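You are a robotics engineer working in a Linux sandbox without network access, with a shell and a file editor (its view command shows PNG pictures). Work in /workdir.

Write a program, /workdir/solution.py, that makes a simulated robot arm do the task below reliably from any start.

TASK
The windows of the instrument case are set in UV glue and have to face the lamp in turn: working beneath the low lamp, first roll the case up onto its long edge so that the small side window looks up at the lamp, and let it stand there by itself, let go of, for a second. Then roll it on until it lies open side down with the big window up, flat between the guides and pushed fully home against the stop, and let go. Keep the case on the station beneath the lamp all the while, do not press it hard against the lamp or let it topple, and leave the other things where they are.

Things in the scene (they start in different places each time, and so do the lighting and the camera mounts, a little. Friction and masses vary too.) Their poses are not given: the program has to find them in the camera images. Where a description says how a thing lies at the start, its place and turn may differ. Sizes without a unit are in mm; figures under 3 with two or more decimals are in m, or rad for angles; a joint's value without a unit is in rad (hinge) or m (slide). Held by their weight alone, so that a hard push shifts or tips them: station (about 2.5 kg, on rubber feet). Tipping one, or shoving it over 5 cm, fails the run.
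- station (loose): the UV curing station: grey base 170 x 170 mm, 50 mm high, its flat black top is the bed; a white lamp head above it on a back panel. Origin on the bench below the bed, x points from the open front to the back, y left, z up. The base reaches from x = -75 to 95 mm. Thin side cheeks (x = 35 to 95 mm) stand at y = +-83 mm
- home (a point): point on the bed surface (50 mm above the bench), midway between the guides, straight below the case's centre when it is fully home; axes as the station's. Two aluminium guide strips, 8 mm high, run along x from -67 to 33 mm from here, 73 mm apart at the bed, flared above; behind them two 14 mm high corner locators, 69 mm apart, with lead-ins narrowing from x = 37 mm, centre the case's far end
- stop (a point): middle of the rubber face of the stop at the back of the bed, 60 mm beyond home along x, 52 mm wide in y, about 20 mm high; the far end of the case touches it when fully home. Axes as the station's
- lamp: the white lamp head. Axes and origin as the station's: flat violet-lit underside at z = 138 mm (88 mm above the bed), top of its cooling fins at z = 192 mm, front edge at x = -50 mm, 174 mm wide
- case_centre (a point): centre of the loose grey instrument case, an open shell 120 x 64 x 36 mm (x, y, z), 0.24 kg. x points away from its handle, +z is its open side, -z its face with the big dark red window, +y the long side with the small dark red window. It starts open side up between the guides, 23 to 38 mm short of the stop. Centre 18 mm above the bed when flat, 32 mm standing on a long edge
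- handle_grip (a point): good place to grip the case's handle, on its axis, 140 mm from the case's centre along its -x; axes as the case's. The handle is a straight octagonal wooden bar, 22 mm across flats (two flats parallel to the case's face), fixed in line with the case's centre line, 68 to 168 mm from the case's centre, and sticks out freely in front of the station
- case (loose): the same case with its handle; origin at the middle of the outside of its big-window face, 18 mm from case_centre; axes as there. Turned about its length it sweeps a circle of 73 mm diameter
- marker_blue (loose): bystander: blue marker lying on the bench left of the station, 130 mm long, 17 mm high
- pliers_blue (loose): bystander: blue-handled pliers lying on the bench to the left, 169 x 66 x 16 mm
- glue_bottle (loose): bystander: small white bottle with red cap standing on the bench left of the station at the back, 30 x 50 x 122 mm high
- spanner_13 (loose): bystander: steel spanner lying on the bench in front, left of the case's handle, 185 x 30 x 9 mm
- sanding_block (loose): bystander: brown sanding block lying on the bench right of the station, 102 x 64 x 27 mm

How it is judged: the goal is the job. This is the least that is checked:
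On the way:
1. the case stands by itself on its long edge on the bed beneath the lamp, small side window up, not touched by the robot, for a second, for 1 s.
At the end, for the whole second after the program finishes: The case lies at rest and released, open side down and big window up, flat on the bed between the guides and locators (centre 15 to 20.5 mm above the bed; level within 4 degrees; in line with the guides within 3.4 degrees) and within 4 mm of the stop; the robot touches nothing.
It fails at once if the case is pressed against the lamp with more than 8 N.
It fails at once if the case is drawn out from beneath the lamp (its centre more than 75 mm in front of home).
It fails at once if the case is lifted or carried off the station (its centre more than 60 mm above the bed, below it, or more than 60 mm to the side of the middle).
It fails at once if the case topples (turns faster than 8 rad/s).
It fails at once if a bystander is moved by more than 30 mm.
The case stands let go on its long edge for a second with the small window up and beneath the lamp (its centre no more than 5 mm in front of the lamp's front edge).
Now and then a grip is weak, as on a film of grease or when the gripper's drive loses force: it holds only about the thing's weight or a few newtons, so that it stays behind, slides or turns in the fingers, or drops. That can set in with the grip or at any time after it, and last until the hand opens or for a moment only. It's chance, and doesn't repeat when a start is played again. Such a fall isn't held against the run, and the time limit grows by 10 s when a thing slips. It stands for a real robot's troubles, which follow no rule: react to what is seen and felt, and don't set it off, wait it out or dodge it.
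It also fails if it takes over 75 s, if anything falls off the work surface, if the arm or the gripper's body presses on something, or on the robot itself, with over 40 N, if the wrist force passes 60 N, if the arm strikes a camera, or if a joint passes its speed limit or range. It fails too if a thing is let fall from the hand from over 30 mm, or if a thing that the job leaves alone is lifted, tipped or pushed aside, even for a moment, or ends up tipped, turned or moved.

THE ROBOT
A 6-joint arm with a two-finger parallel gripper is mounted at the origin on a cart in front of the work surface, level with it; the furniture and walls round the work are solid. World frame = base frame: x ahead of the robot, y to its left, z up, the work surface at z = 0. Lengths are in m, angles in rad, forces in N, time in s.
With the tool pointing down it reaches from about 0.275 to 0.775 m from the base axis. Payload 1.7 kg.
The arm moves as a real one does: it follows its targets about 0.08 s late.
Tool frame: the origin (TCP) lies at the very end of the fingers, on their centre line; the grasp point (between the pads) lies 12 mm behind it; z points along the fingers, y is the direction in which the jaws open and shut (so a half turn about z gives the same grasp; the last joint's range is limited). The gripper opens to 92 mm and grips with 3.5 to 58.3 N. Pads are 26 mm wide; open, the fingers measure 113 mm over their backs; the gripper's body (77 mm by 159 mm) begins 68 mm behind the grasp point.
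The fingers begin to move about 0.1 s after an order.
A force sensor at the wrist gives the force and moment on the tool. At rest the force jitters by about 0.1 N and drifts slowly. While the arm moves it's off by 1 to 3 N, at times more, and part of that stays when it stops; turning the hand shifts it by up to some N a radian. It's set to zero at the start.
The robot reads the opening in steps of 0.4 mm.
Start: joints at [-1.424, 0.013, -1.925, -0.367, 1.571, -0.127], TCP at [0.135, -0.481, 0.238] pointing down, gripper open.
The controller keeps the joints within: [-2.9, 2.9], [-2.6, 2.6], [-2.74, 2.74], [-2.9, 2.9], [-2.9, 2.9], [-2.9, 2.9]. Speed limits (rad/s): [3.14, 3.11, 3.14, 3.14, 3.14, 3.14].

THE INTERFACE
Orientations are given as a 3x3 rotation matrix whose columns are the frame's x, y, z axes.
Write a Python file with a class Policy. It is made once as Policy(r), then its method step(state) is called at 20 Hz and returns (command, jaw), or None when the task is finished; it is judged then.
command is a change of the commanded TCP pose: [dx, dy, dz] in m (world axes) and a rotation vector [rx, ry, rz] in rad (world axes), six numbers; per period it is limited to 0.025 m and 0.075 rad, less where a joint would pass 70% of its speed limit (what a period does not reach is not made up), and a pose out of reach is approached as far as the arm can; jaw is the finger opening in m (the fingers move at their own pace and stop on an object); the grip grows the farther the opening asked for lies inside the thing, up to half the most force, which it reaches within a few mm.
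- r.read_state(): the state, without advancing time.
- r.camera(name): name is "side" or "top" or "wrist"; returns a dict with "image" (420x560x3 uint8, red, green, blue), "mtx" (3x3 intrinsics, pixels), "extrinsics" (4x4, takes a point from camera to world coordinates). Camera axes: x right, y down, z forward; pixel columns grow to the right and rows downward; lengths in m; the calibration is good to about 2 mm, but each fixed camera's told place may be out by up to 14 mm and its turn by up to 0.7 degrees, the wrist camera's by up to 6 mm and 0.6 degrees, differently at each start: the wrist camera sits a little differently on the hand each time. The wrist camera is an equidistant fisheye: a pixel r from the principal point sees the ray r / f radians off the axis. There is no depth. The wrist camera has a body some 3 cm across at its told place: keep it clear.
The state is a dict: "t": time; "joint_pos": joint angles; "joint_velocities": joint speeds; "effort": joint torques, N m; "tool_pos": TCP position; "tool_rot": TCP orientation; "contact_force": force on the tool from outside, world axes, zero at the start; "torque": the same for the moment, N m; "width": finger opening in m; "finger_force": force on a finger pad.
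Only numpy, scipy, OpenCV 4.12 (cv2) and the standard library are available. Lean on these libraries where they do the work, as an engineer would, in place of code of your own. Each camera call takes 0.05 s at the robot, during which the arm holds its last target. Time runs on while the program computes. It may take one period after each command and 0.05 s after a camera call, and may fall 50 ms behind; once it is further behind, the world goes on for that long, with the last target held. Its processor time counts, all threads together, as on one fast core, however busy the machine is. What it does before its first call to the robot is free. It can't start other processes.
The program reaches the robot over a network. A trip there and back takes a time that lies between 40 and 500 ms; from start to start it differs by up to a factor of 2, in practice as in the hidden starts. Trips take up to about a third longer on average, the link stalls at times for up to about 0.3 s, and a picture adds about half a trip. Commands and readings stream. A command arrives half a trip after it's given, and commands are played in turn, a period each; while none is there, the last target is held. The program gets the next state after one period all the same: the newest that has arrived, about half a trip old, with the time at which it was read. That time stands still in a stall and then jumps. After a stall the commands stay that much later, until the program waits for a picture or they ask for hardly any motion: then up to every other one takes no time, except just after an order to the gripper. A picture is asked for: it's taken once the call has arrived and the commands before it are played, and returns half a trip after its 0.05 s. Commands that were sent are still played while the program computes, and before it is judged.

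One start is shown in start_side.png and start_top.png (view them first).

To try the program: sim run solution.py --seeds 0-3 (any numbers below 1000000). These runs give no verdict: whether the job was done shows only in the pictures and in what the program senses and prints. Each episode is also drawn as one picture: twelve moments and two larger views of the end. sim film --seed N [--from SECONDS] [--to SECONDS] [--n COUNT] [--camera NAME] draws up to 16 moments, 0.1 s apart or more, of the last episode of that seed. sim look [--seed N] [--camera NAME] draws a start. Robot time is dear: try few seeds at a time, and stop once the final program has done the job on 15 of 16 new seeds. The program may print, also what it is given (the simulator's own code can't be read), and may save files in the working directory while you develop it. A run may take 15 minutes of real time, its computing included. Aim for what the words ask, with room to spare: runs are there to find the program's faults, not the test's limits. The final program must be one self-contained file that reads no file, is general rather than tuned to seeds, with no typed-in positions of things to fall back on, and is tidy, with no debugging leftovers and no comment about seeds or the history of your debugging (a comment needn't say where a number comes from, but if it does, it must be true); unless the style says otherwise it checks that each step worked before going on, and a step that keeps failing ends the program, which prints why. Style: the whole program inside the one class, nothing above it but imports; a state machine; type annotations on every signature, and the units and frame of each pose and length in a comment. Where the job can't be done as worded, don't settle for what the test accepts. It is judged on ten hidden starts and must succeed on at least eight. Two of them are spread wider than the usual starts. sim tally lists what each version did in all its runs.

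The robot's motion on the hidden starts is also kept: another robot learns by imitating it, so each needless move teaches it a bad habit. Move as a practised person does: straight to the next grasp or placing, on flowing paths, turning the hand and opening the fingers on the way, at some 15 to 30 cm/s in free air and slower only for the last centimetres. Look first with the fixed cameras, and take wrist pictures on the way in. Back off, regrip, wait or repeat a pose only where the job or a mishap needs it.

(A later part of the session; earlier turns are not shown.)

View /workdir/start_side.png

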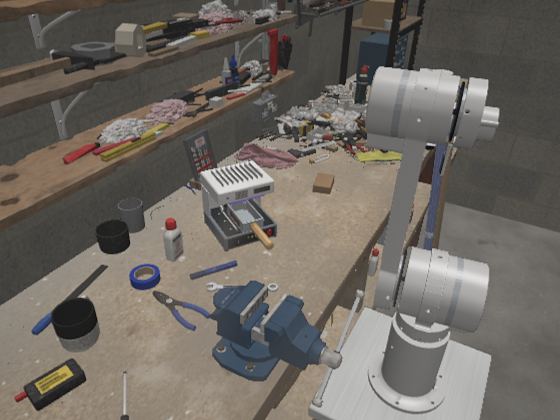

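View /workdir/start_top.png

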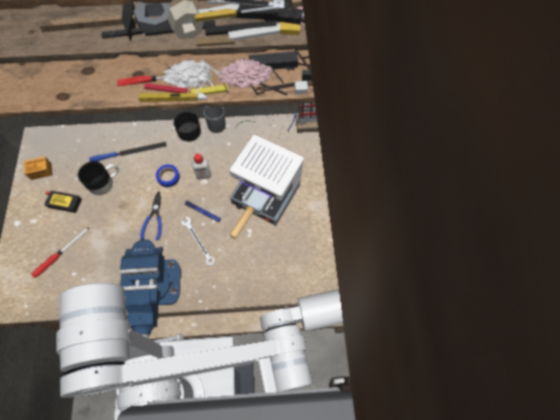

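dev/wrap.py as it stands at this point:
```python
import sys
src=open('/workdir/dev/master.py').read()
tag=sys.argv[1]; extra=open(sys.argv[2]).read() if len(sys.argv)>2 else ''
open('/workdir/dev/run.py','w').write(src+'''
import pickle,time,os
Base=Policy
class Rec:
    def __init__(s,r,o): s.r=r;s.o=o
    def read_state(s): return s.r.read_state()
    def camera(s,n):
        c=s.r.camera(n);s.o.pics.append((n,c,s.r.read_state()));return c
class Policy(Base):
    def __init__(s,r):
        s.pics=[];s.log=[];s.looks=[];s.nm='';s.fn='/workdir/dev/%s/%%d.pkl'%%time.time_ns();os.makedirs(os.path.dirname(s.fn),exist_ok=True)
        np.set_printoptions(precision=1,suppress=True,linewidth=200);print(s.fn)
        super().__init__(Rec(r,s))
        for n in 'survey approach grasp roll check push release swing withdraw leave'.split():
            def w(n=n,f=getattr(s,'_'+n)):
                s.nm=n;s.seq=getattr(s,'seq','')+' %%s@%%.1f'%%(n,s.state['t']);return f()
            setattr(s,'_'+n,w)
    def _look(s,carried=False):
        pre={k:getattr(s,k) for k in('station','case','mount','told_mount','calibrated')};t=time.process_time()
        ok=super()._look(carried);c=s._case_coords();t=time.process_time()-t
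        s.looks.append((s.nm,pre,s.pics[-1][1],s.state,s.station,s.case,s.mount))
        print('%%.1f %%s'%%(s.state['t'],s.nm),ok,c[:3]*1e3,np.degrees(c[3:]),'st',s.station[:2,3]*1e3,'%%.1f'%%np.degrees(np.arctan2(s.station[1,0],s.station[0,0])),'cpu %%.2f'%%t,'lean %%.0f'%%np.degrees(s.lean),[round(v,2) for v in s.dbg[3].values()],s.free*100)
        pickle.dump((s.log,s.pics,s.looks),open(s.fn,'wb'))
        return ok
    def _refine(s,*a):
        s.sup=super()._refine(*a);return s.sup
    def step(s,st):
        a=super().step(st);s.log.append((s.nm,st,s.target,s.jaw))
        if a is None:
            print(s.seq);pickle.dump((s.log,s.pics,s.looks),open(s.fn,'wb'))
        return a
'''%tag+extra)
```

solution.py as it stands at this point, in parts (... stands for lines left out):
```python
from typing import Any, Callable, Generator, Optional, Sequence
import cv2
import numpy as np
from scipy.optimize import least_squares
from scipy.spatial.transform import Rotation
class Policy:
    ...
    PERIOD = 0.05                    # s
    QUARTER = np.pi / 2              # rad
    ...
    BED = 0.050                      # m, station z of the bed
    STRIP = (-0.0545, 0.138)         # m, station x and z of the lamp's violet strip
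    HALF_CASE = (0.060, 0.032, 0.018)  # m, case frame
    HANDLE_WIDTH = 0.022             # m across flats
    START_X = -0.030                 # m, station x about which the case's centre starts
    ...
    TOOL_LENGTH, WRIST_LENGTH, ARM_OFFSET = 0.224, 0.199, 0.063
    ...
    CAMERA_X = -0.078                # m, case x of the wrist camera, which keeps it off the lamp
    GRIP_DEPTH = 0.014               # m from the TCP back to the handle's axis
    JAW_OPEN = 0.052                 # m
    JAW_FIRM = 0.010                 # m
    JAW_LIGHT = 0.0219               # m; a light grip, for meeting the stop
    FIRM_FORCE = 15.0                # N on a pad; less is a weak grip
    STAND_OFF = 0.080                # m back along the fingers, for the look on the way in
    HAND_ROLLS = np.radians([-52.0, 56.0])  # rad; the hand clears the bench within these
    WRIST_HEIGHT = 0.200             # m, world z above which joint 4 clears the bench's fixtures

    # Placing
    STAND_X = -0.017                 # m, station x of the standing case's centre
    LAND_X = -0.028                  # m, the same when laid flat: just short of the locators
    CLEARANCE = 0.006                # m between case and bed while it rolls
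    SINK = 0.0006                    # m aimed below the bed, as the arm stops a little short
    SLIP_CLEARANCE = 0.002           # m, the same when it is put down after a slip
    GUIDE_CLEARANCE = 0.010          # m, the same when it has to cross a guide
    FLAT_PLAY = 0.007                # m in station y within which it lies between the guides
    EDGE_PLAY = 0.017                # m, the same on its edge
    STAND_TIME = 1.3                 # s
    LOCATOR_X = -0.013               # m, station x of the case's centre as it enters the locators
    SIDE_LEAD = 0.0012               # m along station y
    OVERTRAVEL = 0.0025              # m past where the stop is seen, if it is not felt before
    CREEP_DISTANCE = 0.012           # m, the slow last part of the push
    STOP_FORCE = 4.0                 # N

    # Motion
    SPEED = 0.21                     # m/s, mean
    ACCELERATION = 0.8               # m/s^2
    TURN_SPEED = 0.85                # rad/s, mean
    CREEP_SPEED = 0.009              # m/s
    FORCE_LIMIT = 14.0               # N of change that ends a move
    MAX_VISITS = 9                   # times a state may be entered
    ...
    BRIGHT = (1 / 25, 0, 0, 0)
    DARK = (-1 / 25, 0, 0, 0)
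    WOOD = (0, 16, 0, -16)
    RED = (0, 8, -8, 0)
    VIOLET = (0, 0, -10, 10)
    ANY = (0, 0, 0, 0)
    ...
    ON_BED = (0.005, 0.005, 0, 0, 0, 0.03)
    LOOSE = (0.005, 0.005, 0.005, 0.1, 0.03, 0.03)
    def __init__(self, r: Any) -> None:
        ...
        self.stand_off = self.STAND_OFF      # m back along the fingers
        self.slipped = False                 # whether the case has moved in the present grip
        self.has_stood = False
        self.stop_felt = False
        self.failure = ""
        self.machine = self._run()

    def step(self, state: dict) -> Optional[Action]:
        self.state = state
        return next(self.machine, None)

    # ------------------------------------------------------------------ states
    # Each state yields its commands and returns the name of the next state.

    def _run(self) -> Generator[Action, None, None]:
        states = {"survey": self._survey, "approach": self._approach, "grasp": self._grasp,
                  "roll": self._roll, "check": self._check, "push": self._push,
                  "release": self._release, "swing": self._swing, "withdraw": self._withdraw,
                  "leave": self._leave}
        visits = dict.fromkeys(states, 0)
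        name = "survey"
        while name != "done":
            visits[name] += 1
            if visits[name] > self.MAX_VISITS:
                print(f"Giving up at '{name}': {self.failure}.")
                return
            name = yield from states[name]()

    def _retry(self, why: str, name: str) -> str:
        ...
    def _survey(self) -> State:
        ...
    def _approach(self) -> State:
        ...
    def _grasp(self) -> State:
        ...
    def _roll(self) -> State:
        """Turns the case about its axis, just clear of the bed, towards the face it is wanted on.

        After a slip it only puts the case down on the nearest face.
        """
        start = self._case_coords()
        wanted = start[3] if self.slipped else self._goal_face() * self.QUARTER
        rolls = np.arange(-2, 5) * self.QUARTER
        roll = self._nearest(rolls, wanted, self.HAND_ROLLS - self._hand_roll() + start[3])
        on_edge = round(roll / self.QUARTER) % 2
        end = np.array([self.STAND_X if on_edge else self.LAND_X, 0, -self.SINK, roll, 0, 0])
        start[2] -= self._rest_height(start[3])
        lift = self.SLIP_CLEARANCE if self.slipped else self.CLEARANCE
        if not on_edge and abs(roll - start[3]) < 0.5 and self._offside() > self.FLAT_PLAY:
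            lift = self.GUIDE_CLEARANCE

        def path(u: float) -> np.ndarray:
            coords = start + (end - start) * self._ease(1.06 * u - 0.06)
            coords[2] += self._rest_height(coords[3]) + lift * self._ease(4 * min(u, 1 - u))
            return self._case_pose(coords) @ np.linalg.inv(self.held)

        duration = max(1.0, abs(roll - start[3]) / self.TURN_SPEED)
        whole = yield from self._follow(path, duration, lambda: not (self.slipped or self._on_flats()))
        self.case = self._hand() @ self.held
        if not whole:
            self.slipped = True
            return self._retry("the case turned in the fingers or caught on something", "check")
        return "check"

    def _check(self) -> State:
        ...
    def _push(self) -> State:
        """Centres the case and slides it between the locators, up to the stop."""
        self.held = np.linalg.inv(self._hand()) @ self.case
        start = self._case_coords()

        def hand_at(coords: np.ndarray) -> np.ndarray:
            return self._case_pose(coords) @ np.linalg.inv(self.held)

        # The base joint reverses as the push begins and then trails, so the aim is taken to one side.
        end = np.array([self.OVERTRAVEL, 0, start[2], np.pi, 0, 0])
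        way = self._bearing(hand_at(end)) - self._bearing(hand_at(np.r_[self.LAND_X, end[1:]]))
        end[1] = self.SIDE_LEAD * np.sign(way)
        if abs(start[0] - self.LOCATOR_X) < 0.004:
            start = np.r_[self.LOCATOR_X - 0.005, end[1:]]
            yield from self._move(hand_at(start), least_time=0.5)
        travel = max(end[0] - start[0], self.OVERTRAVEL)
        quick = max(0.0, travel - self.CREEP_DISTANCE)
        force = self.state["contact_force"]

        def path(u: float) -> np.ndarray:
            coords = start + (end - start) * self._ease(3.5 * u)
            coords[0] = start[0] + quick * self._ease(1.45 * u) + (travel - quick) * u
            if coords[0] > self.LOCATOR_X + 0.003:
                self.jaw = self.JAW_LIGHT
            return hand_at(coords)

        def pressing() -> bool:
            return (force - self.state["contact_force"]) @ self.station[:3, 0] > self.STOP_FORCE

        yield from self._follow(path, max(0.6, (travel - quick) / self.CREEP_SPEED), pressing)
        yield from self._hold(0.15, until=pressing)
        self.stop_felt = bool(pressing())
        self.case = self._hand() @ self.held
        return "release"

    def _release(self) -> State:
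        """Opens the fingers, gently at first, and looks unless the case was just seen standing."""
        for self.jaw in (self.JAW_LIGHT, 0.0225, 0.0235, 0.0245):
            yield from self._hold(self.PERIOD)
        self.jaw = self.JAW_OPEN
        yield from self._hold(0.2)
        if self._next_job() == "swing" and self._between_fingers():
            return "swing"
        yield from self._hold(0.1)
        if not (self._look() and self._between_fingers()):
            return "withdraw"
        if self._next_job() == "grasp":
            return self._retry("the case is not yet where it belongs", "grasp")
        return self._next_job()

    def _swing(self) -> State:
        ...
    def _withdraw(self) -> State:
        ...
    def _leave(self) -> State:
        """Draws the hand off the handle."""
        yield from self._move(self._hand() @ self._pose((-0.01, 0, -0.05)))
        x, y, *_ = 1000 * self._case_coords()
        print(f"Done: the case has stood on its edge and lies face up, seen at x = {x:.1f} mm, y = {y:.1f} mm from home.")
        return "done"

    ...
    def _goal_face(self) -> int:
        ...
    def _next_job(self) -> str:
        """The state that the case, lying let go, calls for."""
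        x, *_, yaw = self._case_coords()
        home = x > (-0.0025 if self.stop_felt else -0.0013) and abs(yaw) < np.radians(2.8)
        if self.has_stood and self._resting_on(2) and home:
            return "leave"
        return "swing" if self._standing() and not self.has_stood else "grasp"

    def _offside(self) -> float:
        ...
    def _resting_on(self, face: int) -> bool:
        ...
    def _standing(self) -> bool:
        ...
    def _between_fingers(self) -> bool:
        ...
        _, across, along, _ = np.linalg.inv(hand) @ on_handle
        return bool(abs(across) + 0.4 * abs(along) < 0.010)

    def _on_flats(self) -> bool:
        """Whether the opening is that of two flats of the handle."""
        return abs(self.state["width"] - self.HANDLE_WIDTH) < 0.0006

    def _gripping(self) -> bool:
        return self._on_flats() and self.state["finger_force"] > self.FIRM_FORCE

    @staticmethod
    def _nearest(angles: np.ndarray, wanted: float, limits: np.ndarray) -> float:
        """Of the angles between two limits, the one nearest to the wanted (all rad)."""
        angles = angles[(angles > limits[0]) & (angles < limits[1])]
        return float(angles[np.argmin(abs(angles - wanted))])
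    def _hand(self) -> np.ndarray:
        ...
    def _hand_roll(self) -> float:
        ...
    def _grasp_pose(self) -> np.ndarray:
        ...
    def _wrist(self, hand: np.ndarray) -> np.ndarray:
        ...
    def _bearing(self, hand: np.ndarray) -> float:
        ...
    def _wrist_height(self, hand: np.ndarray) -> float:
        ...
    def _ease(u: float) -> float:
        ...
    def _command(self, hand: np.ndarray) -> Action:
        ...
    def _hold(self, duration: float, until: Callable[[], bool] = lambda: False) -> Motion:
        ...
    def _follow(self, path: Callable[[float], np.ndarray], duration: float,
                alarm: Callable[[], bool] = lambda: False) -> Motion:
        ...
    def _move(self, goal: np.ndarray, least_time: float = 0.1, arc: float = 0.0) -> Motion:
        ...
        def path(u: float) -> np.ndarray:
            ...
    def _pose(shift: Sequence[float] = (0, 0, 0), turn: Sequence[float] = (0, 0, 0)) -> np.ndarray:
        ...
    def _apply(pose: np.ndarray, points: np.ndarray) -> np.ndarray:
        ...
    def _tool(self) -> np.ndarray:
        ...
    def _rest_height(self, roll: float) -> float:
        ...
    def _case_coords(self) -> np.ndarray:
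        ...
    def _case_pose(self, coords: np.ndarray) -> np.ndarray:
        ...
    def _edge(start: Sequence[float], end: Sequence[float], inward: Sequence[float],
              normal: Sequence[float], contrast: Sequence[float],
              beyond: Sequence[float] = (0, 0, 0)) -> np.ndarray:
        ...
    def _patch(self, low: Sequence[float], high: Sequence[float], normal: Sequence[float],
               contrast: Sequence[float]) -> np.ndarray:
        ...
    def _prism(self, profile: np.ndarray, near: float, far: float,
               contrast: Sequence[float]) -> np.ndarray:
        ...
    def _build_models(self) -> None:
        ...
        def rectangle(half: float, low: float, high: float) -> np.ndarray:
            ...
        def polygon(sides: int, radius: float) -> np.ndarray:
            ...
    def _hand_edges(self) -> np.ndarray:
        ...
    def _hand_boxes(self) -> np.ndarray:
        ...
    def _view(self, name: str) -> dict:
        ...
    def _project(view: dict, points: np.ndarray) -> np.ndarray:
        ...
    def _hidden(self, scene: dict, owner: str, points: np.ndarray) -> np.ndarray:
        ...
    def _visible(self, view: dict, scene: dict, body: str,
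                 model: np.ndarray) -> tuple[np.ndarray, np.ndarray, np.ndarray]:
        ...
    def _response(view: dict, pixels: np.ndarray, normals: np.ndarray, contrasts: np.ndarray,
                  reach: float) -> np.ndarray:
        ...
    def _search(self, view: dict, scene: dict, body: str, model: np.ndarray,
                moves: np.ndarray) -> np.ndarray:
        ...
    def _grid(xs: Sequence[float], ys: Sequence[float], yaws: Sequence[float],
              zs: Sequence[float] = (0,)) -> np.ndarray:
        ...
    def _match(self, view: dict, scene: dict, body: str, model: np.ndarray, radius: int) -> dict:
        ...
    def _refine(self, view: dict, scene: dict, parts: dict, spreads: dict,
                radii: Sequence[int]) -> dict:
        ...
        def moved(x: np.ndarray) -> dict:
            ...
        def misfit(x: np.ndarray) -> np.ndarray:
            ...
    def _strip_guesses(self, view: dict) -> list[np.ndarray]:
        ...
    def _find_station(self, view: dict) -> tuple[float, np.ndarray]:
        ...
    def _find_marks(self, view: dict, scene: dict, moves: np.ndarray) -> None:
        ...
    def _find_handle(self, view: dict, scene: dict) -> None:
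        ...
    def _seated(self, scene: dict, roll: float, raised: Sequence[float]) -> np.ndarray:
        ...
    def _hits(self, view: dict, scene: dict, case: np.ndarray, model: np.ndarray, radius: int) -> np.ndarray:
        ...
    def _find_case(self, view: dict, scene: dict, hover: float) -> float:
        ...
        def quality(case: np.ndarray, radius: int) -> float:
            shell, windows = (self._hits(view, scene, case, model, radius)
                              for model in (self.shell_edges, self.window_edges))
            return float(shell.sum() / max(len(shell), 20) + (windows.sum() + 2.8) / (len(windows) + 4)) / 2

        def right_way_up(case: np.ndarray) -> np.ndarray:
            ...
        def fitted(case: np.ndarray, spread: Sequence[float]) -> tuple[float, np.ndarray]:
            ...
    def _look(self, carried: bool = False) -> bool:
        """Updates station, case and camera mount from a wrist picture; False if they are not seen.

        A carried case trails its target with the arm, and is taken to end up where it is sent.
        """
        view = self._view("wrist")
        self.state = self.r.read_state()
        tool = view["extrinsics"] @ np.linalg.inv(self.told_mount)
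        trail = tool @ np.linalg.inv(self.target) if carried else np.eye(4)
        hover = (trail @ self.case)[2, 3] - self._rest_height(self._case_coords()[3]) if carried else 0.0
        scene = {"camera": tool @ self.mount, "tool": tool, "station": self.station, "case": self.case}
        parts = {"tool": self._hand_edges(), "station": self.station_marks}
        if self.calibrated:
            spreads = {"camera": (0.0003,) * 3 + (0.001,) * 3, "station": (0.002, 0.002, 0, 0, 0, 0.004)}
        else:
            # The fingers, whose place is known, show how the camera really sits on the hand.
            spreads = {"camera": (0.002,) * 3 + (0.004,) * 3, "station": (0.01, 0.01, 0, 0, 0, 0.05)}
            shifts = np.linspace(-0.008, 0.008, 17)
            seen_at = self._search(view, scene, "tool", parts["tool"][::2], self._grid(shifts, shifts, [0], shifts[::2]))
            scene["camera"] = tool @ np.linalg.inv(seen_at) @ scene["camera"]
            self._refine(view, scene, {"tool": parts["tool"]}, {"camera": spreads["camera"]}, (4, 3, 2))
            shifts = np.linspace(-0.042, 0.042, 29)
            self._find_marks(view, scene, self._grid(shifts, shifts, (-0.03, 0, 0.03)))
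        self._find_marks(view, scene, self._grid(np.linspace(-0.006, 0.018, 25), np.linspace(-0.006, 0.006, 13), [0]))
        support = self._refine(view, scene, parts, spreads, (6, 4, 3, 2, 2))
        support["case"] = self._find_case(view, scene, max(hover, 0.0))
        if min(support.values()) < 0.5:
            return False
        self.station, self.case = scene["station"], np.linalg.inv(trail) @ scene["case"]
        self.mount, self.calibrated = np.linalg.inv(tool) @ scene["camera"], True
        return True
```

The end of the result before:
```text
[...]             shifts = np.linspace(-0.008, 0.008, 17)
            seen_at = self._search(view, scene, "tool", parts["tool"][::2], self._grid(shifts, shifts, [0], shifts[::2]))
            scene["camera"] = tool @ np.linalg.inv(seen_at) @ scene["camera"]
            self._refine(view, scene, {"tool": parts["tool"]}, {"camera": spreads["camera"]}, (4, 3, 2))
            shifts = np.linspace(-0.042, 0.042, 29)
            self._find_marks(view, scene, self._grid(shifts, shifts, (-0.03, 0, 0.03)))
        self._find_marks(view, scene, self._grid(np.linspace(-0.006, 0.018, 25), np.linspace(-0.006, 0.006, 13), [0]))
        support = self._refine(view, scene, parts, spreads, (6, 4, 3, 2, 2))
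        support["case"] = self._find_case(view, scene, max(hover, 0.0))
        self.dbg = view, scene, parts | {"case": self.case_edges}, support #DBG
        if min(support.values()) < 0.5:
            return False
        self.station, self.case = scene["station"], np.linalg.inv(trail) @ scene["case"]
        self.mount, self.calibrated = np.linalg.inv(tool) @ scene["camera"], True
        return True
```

```bash
cd /workdir && python3 - <<'EOF'
p='dev/master.py'
s=open(p).read()
def rep(a,b):
    global s
    assert s.count(a)==1,(a,s.count(a))
    s=s.replace(a,b)
rep("""    SINK = 0.0006                    # m aimed below the bed, as the arm stops a little short
    SLIP_CLEARANCE = 0.002           # m, the same when it is put down after a slip
    GUIDE_CLEARANCE = 0.010          # m, the same when it has to cross a guide
""","""    SLIP_CLEARANCE = 0.002           # m, the same when it is put down after a slip
    GUIDE_CLEARANCE = 0.010          # m, the same when it has to cross a guide
    SINK = 0.0006                    # m aimed below the bed, as the arm stops a little short
""")
rep("""    STAND_TIME = 1.3                 # s
""","""    STAND_TIME = 1.3                 # s for which the case is left standing, at the least
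""")
rep("""    SIDE_LEAD = 0.0012               # m along station y
""","""    SIDE_LEAD = 0.0012               # m along station y by which the push aims off
""")
rep("""    STOP_FORCE = 4.0                 # N
""","""    STOP_FORCE = 4.0                 # N along station x that tell of the stop
""")
rep("""        print(f"Done: the case has stood on its edge and lies face up, seen at x = {x:.1f} mm, y = {y:.1f} mm from home.")
""","""        print("Done: the case has stood on its edge and lies big window up, "
              f"seen at x = {x:.1f} mm, y = {y:.1f} mm from home.")
""")
rep("""            seen_at = self._search(view, scene, "tool", parts["tool"][::2], self._grid(shifts, shifts, [0], shifts[::2]))
""","""            moves = self._grid(shifts, shifts, [0], shifts[::2])
            seen_at = self._search(view, scene, "tool", parts["tool"][::2], moves)
""")
rep("""    def _gripping(self) -> bool:
""","""    def _gripping(self) -> bool:
        \"\"\"Whether the pads press firmly on two flats of the handle.\"\"\"
""")
rep("""        for self.jaw in (self.JAW_LIGHT, 0.0225, 0.0235, 0.0245):
""","""        for self.jaw in (self.JAW_LIGHT, 0.0225, 0.0235, 0.0245):  # m
""")
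rep("""        def path(u: float) -> np.ndarray:
            coords = start + (end - start) * self._ease(1.06 * u - 0.06)
""","""        def path(u: float) -> np.ndarray:
            # The lift leads the turn a little, so that the case's edge does not scrape the bed.
            coords = start + (end - start) * self._ease(1.06 * u - 0.06)
""")
rep("""        def path(u: float) -> np.ndarray:
            coords = start + (end - start) * self._ease(3.5 * u)
""","""        def path(u: float) -> np.ndarray:
            # The centring is over early; the way forward is a quick stroke on top of a steady creep.
            coords = start + (end - start) * self._ease(3.5 * u)
""")
rep("""            return float(shell.sum() / max(len(shell), 20)""","""            # Windows that are hardly in sight count as a middling fit.
            return float(shell.sum() / max(len(shell), 20)""")
rep("""    def step(self, state: dict) -> Optional[Action]:
""","""    def step(self, state: dict) -> Optional[Action]:
        \"\"\"The next command (m and rad, world axes) and opening (m), or None at the end.\"\"\"
""")
rep("""    def _run(self) -> Generator[Action, None, None]:
""","""    def _run(self) -> Generator[Action, None, None]:
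        \"\"\"Goes from state to state until the job is done or a step keeps failing.\"\"\"
""")
rep("""        home = x > (-0.0025 if self.stop_felt else -0.0013) and abs(yaw) < np.radians(2.8)
""","""        home = x > (-0.0025 if self.stop_felt else -0.0013) and abs(yaw) < np.radians(2.8)  # m, station x
""")
rep("""        start = self._case_coords()

        def hand_at(coords: np.ndarray) -> np.ndarray:
""","""        start = self._case_coords()

        def hand_at(coords: np.ndarray) -> np.ndarray:
            \"\"\"World pose of the hand for station coordinates of the case.\"\"\"
""")
open(p,'w').write(s)
EOF
grep -v '#DBG' dev/master.py > solution.py; awk 'length>120{print FILENAME": "FNR": "length}' solution.py; python3 -m pyflakes solution.py 2>&1 | head; wc -l solution.py
sim run solution.py --seeds 100-103
```

```text
872 solution.py
seed 100: ran (15.11 s, 0.37 s of it while the program computed)
  peaks (forces smoothed over 0.04 s; joint_speed as a share of its limit): {'wrist_N': 7.69, 'joint_speed': 0.44}
  printed:
    Done: the case has stood on its edge and lies big window up, seen at x = -0.4 mm, y = 0.8 mm from home.
seed 101: ran (14.58 s, 0.43 s of it while the program computed)
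  peaks (forces smoothed over 0.04 s; joint_speed as a share of its limit): {'wrist_N': 8.04, 'joint_speed': 0.42}
  printed:
    Done: the case has stood on its edge and lies big window up, seen at x = -0.5 mm, y = 0.5 mm from home.
seed 102: ran (17.33 s, 0.48 s of it while the program computed)
  peaks (forces smoothed over 0.04 s; joint_speed as a share of its limit): {'wrist_N': 11.54, 'joint_speed': 0.42}
  printed:
    11.6 s: the case is not yet where it belongs; going to 'grasp'.
    13.0 s: the case is not yet where it belongs; going to 'grasp'.
    Done: the case has stood on its edge and lies big window up, seen at x = -0.8 mm, y = 0.5 mm from home.
seed 103: ran (15.44 s, 0.39 s of it while the program computed)
  peaks (forces smoothed over 0.04 s; joint_speed as a share of its limit): {'wrist_N': 6.99, 'joint_speed': 0.44}
  printed:
    Done: the case has stood on its edge and lies big window up, seen at x = -0.5 mm, y = 0.8 mm from home.
seed 100 drawn, picture: /workdir/pics/film_40_100.png
seed 101 drawn, picture: /workdir/pics/film_40_101.png
seed 102 drawn, picture: /workdir/pics/film_40_102.png
seed 103 drawn, picture: /workdir/pics/film_40_103.png
4 run
```

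View /workdir/pics/film_40_102.png

```bash
cd /workdir && cat dev/tr.py dev/entry.py dev/wrap.py; python3 dev/wrap.py H; sim run dev/run.py --seeds 102; ls -t dev/H
```

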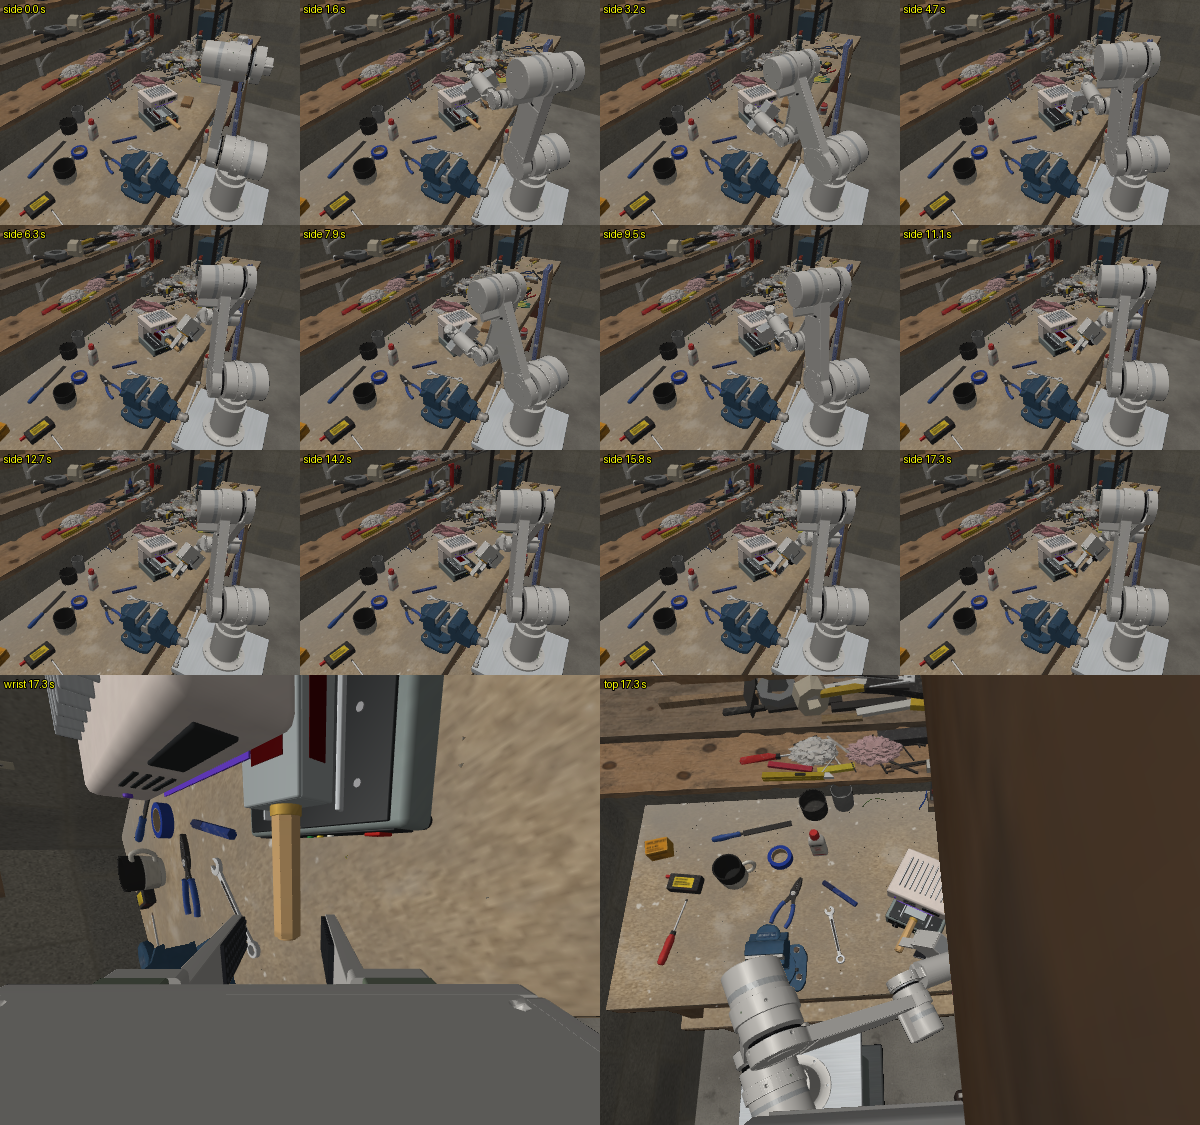

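```text
import pickle,glob,sys,numpy as np
np.set_printoptions(precision=1,suppress=True,linewidth=200,floatmode='fixed')
f=glob.glob('/workdir/dev/r*/*%s.pkl'%sys.argv[1])[0];log,_,looks=pickle.load(open(f,'rb'));S=looks[1][4];R=S[:3,:3]
for nm,s,T,j in log:
    if float(sys.argv[2])<s['t']<float(sys.argv[3]): print(nm,'%.2f'%s['t'],(T[:3,3]-S[:3,3])@R*1e3,(s['tool_pos']-S[:3,3])@R*1e3,s['contact_force']@R,s['torque']@R*10,round(j*1e3,1),round(s['width']*1e3,1),round(s['finger_force'],1))
from util import *
for f in sorted(glob.glob('/workdir/dev/%s/*.pkl'%sys.argv[1])):
    log,_,looks=pickle.load(open(f,'rb'));S,C=looks[-1][4:6];Si=np.linalg.inv(S);P=[l[1] for l in log if l[0]=='push']
    def T(s): M=np.eye(4);M[:3,:3]=s['tool_rot'];M[:3,3]=s['tool_pos'];return M
    H=np.linalg.inv(T(P[-4]))@C;far=np.array([(Si@T(s)@H@[.06,0,0,1])[:3] for s in P])*1e3
    print(f[-10:],'far-end y at x=37,42,47,55:',np.interp([37,42,47,55],far[:,0],far[:,1]),'peak push',round(max((P[0]['contact_force']-l[1]['contact_force'])@S[:3,0] for l in log if l[1]['t']>P[0]['t']),1))
import sys
src=open('/workdir/dev/master.py').read()
tag=sys.argv[1]; extra=open(sys.argv[2]).read() if len(sys.argv)>2 else ''
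open('/workdir/dev/run.py','w').write(src+'''
import pickle,time,os
Base=Policy
class Rec:
    def __init__(s,r,o): s.r=r;s.o=o
    def read_state(s): return s.r.read_state()
    def camera(s,n):
        c=s.r.camera(n);s.o.pics.append((n,c,s.r.read_state()));return c
class Policy(Base):
    def __init__(s,r):
        s.pics=[];s.log=[];s.looks=[];s.nm='';s.fn='/workdir/dev/%s/%%d.pkl'%%time.time_ns();os.makedirs(os.path.dirname(s.fn),exist_ok=True)
        np.set_printoptions(precision=1,suppress=True,linewidth=200);print(s.fn)
        super().__init__(Rec(r,s))
        for n in 'survey approach grasp roll check push release swing withdraw leave'.split():
            def w(n=n,f=getattr(s,'_'+n)):
                s.nm=n;s.seq=getattr(s,'seq','')+' %%s@%%.1f'%%(n,s.state['t']);return f()
            setattr(s,'_'+n,w)
    def _look(s,carried=False):
        pre={k:getattr(s,k) for k in('station','case','mount','told_mount','calibrated')};t=time.process_time()
        ok=super()._look(carried);c=s._case_coords();t=time.process_time()-t
        s.looks.append((s.nm,pre,s.pics[-1][1],s.state,s.station,s.case,s.mount))
        print('%%.1f %%s'%%(s.state['t'],s.nm),ok,c[:3]*1e3,np.degrees(c[3:]),'st',s.station[:2,3]*1e3,'%%.1f'%%np.degrees(np.arctan2(s.station[1,0],s.station[0,0])),'cpu %%.2f'%%t,'lean %%.0f'%%np.degrees(s.lean),[round(v,2) for v in s.dbg[3].values()],s.free*100)
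        pickle.dump((s.log,s.pics,s.looks),open(s.fn,'wb'))
        return ok
    def _refine(s,*a):
        s.sup=super()._refine(*a);return s.sup
    def step(s,st):
        a=super().step(st);s.log.append((s.nm,st,s.target,s.jaw))
        if a is None:
            print(s.seq);pickle.dump((s.log,s.pics,s.looks),open(s.fn,'wb'))
        return a
'''%tag+extra)
seed 102: ran (14.53 s, 0.38 s of it while the program computed)
  peaks (forces smoothed over 0.04 s; joint_speed as a share of its limit): {'wrist_N': 7.34, 'joint_speed': 0.42}
  printed:
    /workdir/dev/H/1799221163912419392.pkl
    2.3 approach True [-27.8  -0.2  68. ] [0.  0.  0.4] st [ 478.9 -352.6] -28.1 cpu 0.49 lean 2 [0.89, 0.99, 0.93] [93.4  0. ]
    5.6 check True [-17.2  -1.9  81.4] [90.2  0.2 -0.6] st [ 479.2 -351.7] -27.9 cpu 0.34 lean 2 [0.98, 1.0, 0.75] [75.2  0. ]
    8.1 swing True [-17.1  -0.6  82. ] [90.   0.   0.3] st [ 479.3 -352.6] -28.0 cpu 0.32 lean 2 [0.95, 0.98, 0.9] [89.6  0. ]
    10.7 check True [-28.1  -0.1  67.4] [180.1   0.    0.1] st [ 479.4 -352.1] -28.1 cpu 0.29 lean 2 [0.99, 1.0, 0.87] [86.7  0. ]
    12.5 release True [-0.6  0.8 68. ] [180.    0.   -0.1] st [ 479.8 -352.8] -27.9 cpu 0.32 lean 2 [0.98, 0.89, 0.93] [93.5  0. ]
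    Done: the case has stood on its edge and lies big window up, seen at x = -0.6 mm, y = 0.8 mm from home.
     survey@0.0 approach@0.4 grasp@2.3 roll@3.5 check@5.3 release@5.6 swing@6.1 grasp@8.1 roll@8.6 check@10.4 push@10.7 release@11.8 leave@12.5
seed 102 drawn, picture: /workdir/pics/film_41_102.png
1 run
1799221163912419392.pkl
```

```bash
cd /workdir/dev && ls; cat > pf.py <<'EOF'
import pickle,glob,sys,numpy as np
np.set_printoptions(precision=1,suppress=True,linewidth=220,floatmode='fixed')
for t in sys.argv[1:]:
  for f in sorted(glob.glob('/workdir/dev/%s/*.pkl'%t)):
    log,_,looks=pickle.load(open(f,'rb'));S=looks[-1][4];R=S[:3,:3]
    I=[i for i,l in enumerate(log) if l[0]=='push']
    if not I: continue
    I=list(range(I[0],min(I[0]+32,len(log))))
    F=np.array([(log[I[0]][1]['contact_force']-log[i][1]['contact_force'])@R for i in I])
    print(t,f[-10:-4],'Fx',F[:,0]);print('         Fz',F[:,2], 'abs0',log[I[0]][1]['contact_force']@R)
EOF
python3 pf.py H $(ls -td r*/ | head -3)
```

```text
H
all.py
ba.pkl
ba.py
bp.py
cal.py
cal0.py
d0
d1
entry.py
jerr.py
kin.py
kin0.py
master.py
probe0.py
probe1.py
r1
r2
r3
r4
r5
rd
reach.py
replay.py
run.py
slip.txt
stress.py
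t0.py
tok
tr.py
tri.py
util.py
v0.py
v1.py
v2.py
wrap.py
x.txt
H 419392 Fx [ 0.0 -1.0 -0.6 -0.5 -0.3  0.2  0.7  0.5  0.3  0.8  0.6  0.8  0.2  0.3  0.4  0.4  0.0  0.0  0.4  0.5  0.4  0.2  4.3  4.7  6.1  6.1  6.8 -0.1 -1.1 -1.2 -0.9 -0.8]
         Fz [ 0.0  0.7  0.6  0.4  0.3 -0.4 -1.1 -0.8 -0.7 -0.1  0.2 -0.0 -0.2  0.5  0.4 -0.1  0.2 -0.0 -0.2 -0.0 -0.2 -0.1 -0.2 -0.7 -2.9 -2.6 -2.9 -0.6 -1.4 -1.1 -1.2 -1.2] abs0 [-0.9 -0.0 -1.2]
r5/ 788166 Fx [ 0.0 -0.0 -0.3 -0.3  0.3  0.6  2.5  3.1  4.1  5.0  4.6  1.5  0.8  1.7  1.2  2.3  2.5  2.8  1.5  1.8  1.7  2.0  2.1  2.0  2.0  2.1  2.3  8.9  7.4  7.3  7.3  7.3]
         Fz [ 0.0  1.4  1.3  1.5  0.1  0.3 -0.8 -2.3 -3.9 -4.4 -3.8 -0.8 -0.6 -1.2 -1.5 -1.8 -1.6 -2.2 -1.9 -1.5 -2.0 -1.7 -1.9 -2.1 -1.9 -2.3 -2.3 -6.8 -5.7 -5.7 -5.7 -5.6] abs0 [-1.3  1.0  1.7]
r5/ 050053 Fx [ 0.0 -0.3 -0.2 -0.2  0.2  0.5  0.0 -0.1 -0.2 -0.0  0.2  0.2  0.2 -0.3  0.5  0.2  0.1 -0.3  0.3 -0.1 -0.2 -0.1  0.1  1.8  2.3  4.3  5.9  5.9  6.1  6.2  6.2  6.3]
         Fz [ 0.0  1.3  1.3  1.1  1.1  0.9  1.0  0.7  0.3  1.0  1.4  0.6  0.4  0.1  0.4  0.5  1.1  1.1  1.2  0.9  0.9  1.1  0.9  0.6  0.8  0.5 -0.6 -1.1 -1.4 -1.3 -1.4 -1.3] abs0 [-0.6  0.2 -0.7]
r5/ 874447 Fx [ 0.0 -0.9 -0.8 -0.5 -0.4 -0.7 -0.7 -0.1 -1.0 -0.6 -0.4 -0.1 -0.6 -0.2 -0.3 -0.9 -0.8 -0.5 -0.7 -1.1 -1.1 -0.5 -0.5  0.9  2.4  4.6  6.6  6.6  6.5  7.0  7.0  7.0]
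         Fz [ 0.0  0.0  0.0 -0.4 -0.2  0.4 -0.1 -0.1 -0.4  0.3  0.1 -0.0 -0.2 -0.2 -0.2 -0.6  0.1  0.2 -0.4 -0.7 -0.8 -0.7 -0.3 -0.7 -1.2 -1.5 -3.4 -3.3 -3.3 -3.5 -3.6 -3.6] abs0 [-1.1  0.6 -1.8]
r5/ 854664 Fx [ 0.0 -1.3 -1.1 -0.7 -0.8 -0.8 -0.9 -0.4 -1.4 -1.0 -0.9 -1.3 -0.1 -0.5 -0.7 -1.4 -0.2 -0.5 -0.7 -0.6 -0.3 -0.2 -0.2 -0.0  2.4  4.6  6.7  7.3  7.1  7.5  7.7  7.9]
         Fz [ 0.0 -0.4 -0.2 -0.0 -0.2  0.5 -0.1 -0.5 -0.5 -0.8 -0.4 -0.6  0.0 -0.9 -0.7 -0.0 -0.1 -0.1 -0.8 -0.4 -1.0 -0.6 -0.3 -1.0 -1.3 -1.6 -3.3 -3.7 -3.9 -3.9 -4.0 -4.1] abs0 [-1.6  0.1 -1.7]
r5/ 468798 Fx [ 0.0 -0.4 -0.2 -0.1  0.0  0.0 -0.3  0.4  0.9  1.2  0.0 -0.4 -0.4 -0.4 -0.3 -0.4 -0.8  0.2 -0.9 -0.3 -0.1 -0.6 -0.7 -0.7 -0.3 -0.4 -0.6 -0.7 -0.4 -0.4 -0.4 -0.3]
         Fz [ 0.0 -0.2 -0.2 -0.3 -0.6 -1.0 -0.8 -2.7 -3.2 -2.5  0.2  0.3 -0.3  0.3  0.4  0.3  0.6  0.4  0.1  0.2  0.5  0.2  0.3  0.5 -0.0 -0.1 -0.1  0.2  0.1 -0.0 -0.0 -0.0] abs0 [-1.6  0.9 -0.3]
r5/ 953454 Fx [ 0.0 -0.6 -0.7 -0.5 -0.2  0.1 -0.7  0.2 -0.4 -1.0 -0.1 -0.6 -0.4 -0.5 -0.3 -0.6 -0.8 -1.1 -1.0 -0.2 -0.1 -0.3 -0.0  2.6  3.3  5.0  6.7  6.5  6.6  6.5  6.9  7.0]
         Fz [ 0.0  0.7  0.4  0.5  0.3  0.5  0.0  0.5  0.9  0.5  1.0  1.0  1.1  0.4  1.1  1.2  1.1  1.0  0.4 -0.1 -0.2 -0.6 -0.7 -0.8 -0.9 -1.1 -2.1 -2.1 -1.5 -1.8 -2.4 -2.3] abs0 [-0.8 -0.4 -0.9]
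r4/ 564629 Fx [ 0.0 -0.8 -0.6 -0.0  0.2  0.3  0.2  0.0 -0.0  0.6  0.3 -0.3  0.1  0.2  0.5  0.9  0.8  1.0  0.6  0.4  0.5  0.5  0.9  0.4  3.3  4.0  6.2  6.5  6.4  6.5  6.5  6.5]
         Fz [ 0.0 -2.2 -2.2 -2.2 -2.4 -3.1 -3.4 -2.9 -2.8 -3.3 -3.8 -3.0 -3.3 -3.1 -3.4 -3.6 -3.2 -3.3 -3.5 -3.7 -3.2 -3.1 -3.6 -3.2 -3.4 -3.1 -6.2 -5.4 -5.6 -5.9 -5.8 -5.9] abs0 [-1.1  0.9 -3.7]
r4/ 669271 Fx [ 0.0  0.0  0.2  0.5  0.4  0.5  0.5  0.6  0.3  0.8  0.8  0.8  1.3  8.7 23.0 17.7 16.1 16.6 16.6 16.6 14.1  0.5  0.6  0.4  0.3  0.5  0.2  0.0  0.3  0.5  0.2  0.2]
         Fz [  0.0  -0.9  -0.8  -0.9  -1.4  -1.1  -0.7  -0.8  -0.6  -1.0  -1.5  -1.1  -1.7  -4.1 -16.6 -13.2 -10.8 -11.2 -11.1 -11.1  -9.8  -2.4  -2.6  -2.9  -2.6  -2.6  -2.3  -2.3  -2.3  -2.2  -2.6  -2.4] abs0 [ 0.2 -0.5 -2.6]
r4/ 187112 Fx [ 0.0  0.4  0.5  0.6  0.1 -1.4 -1.1 -0.9  0.1  0.6  0.4 -1.5 -1.2 -2.0 -1.2 -1.4 -1.4 -1.6 -0.6 -0.9 -0.5  0.5  3.8  5.6  6.3  6.2  6.2  6.8  6.8  6.9  6.8 -0.7]
         Fz [ 0.0  0.8  0.6  1.0  2.2  4.3  3.9  3.8  4.4  2.7  2.6  3.2  4.4  4.1  4.6  4.8  4.4  4.5  4.4  3.8  3.3  2.6  3.3 -0.8  0.5  0.3 -0.1 -0.3 -0.3 -0.3 -0.3  3.5] abs0 [-0.5  0.5  1.9]
r4/ 510243 Fx [0.0 1.5 1.3 2.3 2.1 2.3 2.0 1.9 1.8 2.0 2.2 1.8 2.2 2.4 2.1 1.7 2.1 2.2 2.3 2.4 2.3 2.3 2.2 2.2 2.7 4.9 5.5 8.9 9.0 9.5 9.4 9.3]
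         Fz [ 0.0  0.2  0.3  0.2  0.4  0.1 -0.3 -0.2 -0.6  0.1  0.7  1.2  2.2  1.1  0.8  0.7  0.6  0.8  1.0  1.3  0.9  0.4  0.0  0.1  0.5  0.2  0.4 -2.7 -2.2 -2.8 -2.8 -2.7] abs0 [1.2 1.1 0.3]
r3/ 784568 Fx [ 0.0  0.0  0.3  0.5  0.7  0.8  0.7  0.4  0.3  0.2 -0.1 -0.5 -0.1  0.1 -0.2  0.7  0.3  0.7  0.9  0.6  0.5  0.5  0.4  2.6  3.8  5.7  6.6  6.4  6.4  6.3  6.5  6.5]
         Fz [ 0.0  0.1  0.2  0.1 -0.1 -0.1 -0.1 -0.2 -0.4 -0.2 -0.0 -0.1 -0.5 -0.7 -0.7 -0.8 -0.3 -0.6 -0.4 -0.6 -0.3 -0.4 -0.2 -0.4 -0.5 -0.8 -2.2 -1.7 -2.0 -2.1 -2.2 -2.1] abs0 [-0.8 -0.9 -0.5]
r3/ 465410 Fx [ 0.0  0.3  0.2  0.1  0.1  0.2  0.5  0.5  0.5 -0.2  0.1  0.2  0.5  0.8 -0.3 -0.2 -0.0  0.1  1.2 -0.1  0.2  0.1  3.5  4.6  6.2  6.3  6.3  6.3  6.4  6.6  6.5  6.5]
         Fz [ 0.0  0.2  0.5  0.3 -0.2 -0.1  0.3  0.2 -0.1 -0.2  0.2  0.3 -0.7  0.7 -0.3 -0.5 -0.7 -0.0 -0.4 -0.3  0.0  0.0  0.2 -0.2 -2.3 -1.6 -1.7 -1.9 -1.8 -1.9 -2.1 -1.9] abs0 [-0.5 -0.3 -1.1]
r3/ 566446 Fx [ 0.0 -0.5 -0.1 -0.0 -0.4 -0.2 -0.1 -0.4 -0.1 -0.2 -0.5 -1.2 -0.0 -0.1 -0.6 -0.5 -0.6 -1.0 -0.6 -0.4 -0.6  3.1  2.3  5.1  5.4  5.3  5.4  5.5  5.5  5.4  5.5 -1.1]
         Fz [ 0.0  0.4  0.3  0.5  0.1  0.4  0.6  0.7  1.2  1.0  1.0  1.1  0.7  1.0  0.6  0.9  0.6  0.3 -0.0  0.0 -0.2  0.1  0.4 -1.5 -1.6 -1.2 -1.3 -1.5 -1.6 -1.6 -1.5  0.2] abs0 [-1.2 -1.2 -0.9]
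r3/ 962121 Fx [ 0.0  0.2  0.2  0.3  0.8  0.5  0.5  0.2 -0.5  0.3 -0.1  0.9  0.1 -0.2 -0.0  0.2  0.3  0.3  0.2  0.5  0.6  5.6  3.7  5.9  7.3  7.6  7.6  7.6  7.6  0.5 -0.5 -0.3]
         Fz [ 0.0  0.0 -0.1  0.3 -0.0  0.2 -0.2  0.2  0.5 -0.0  0.7  0.5  0.6 -0.5  0.2  0.2  0.1 -0.5 -0.4 -0.6 -1.1 -1.6 -1.1 -1.7 -3.4 -3.2 -3.2 -3.2 -3.1 -0.8 -1.8 -2.1] abs0 [-0.5 -0.5 -2.1]
```

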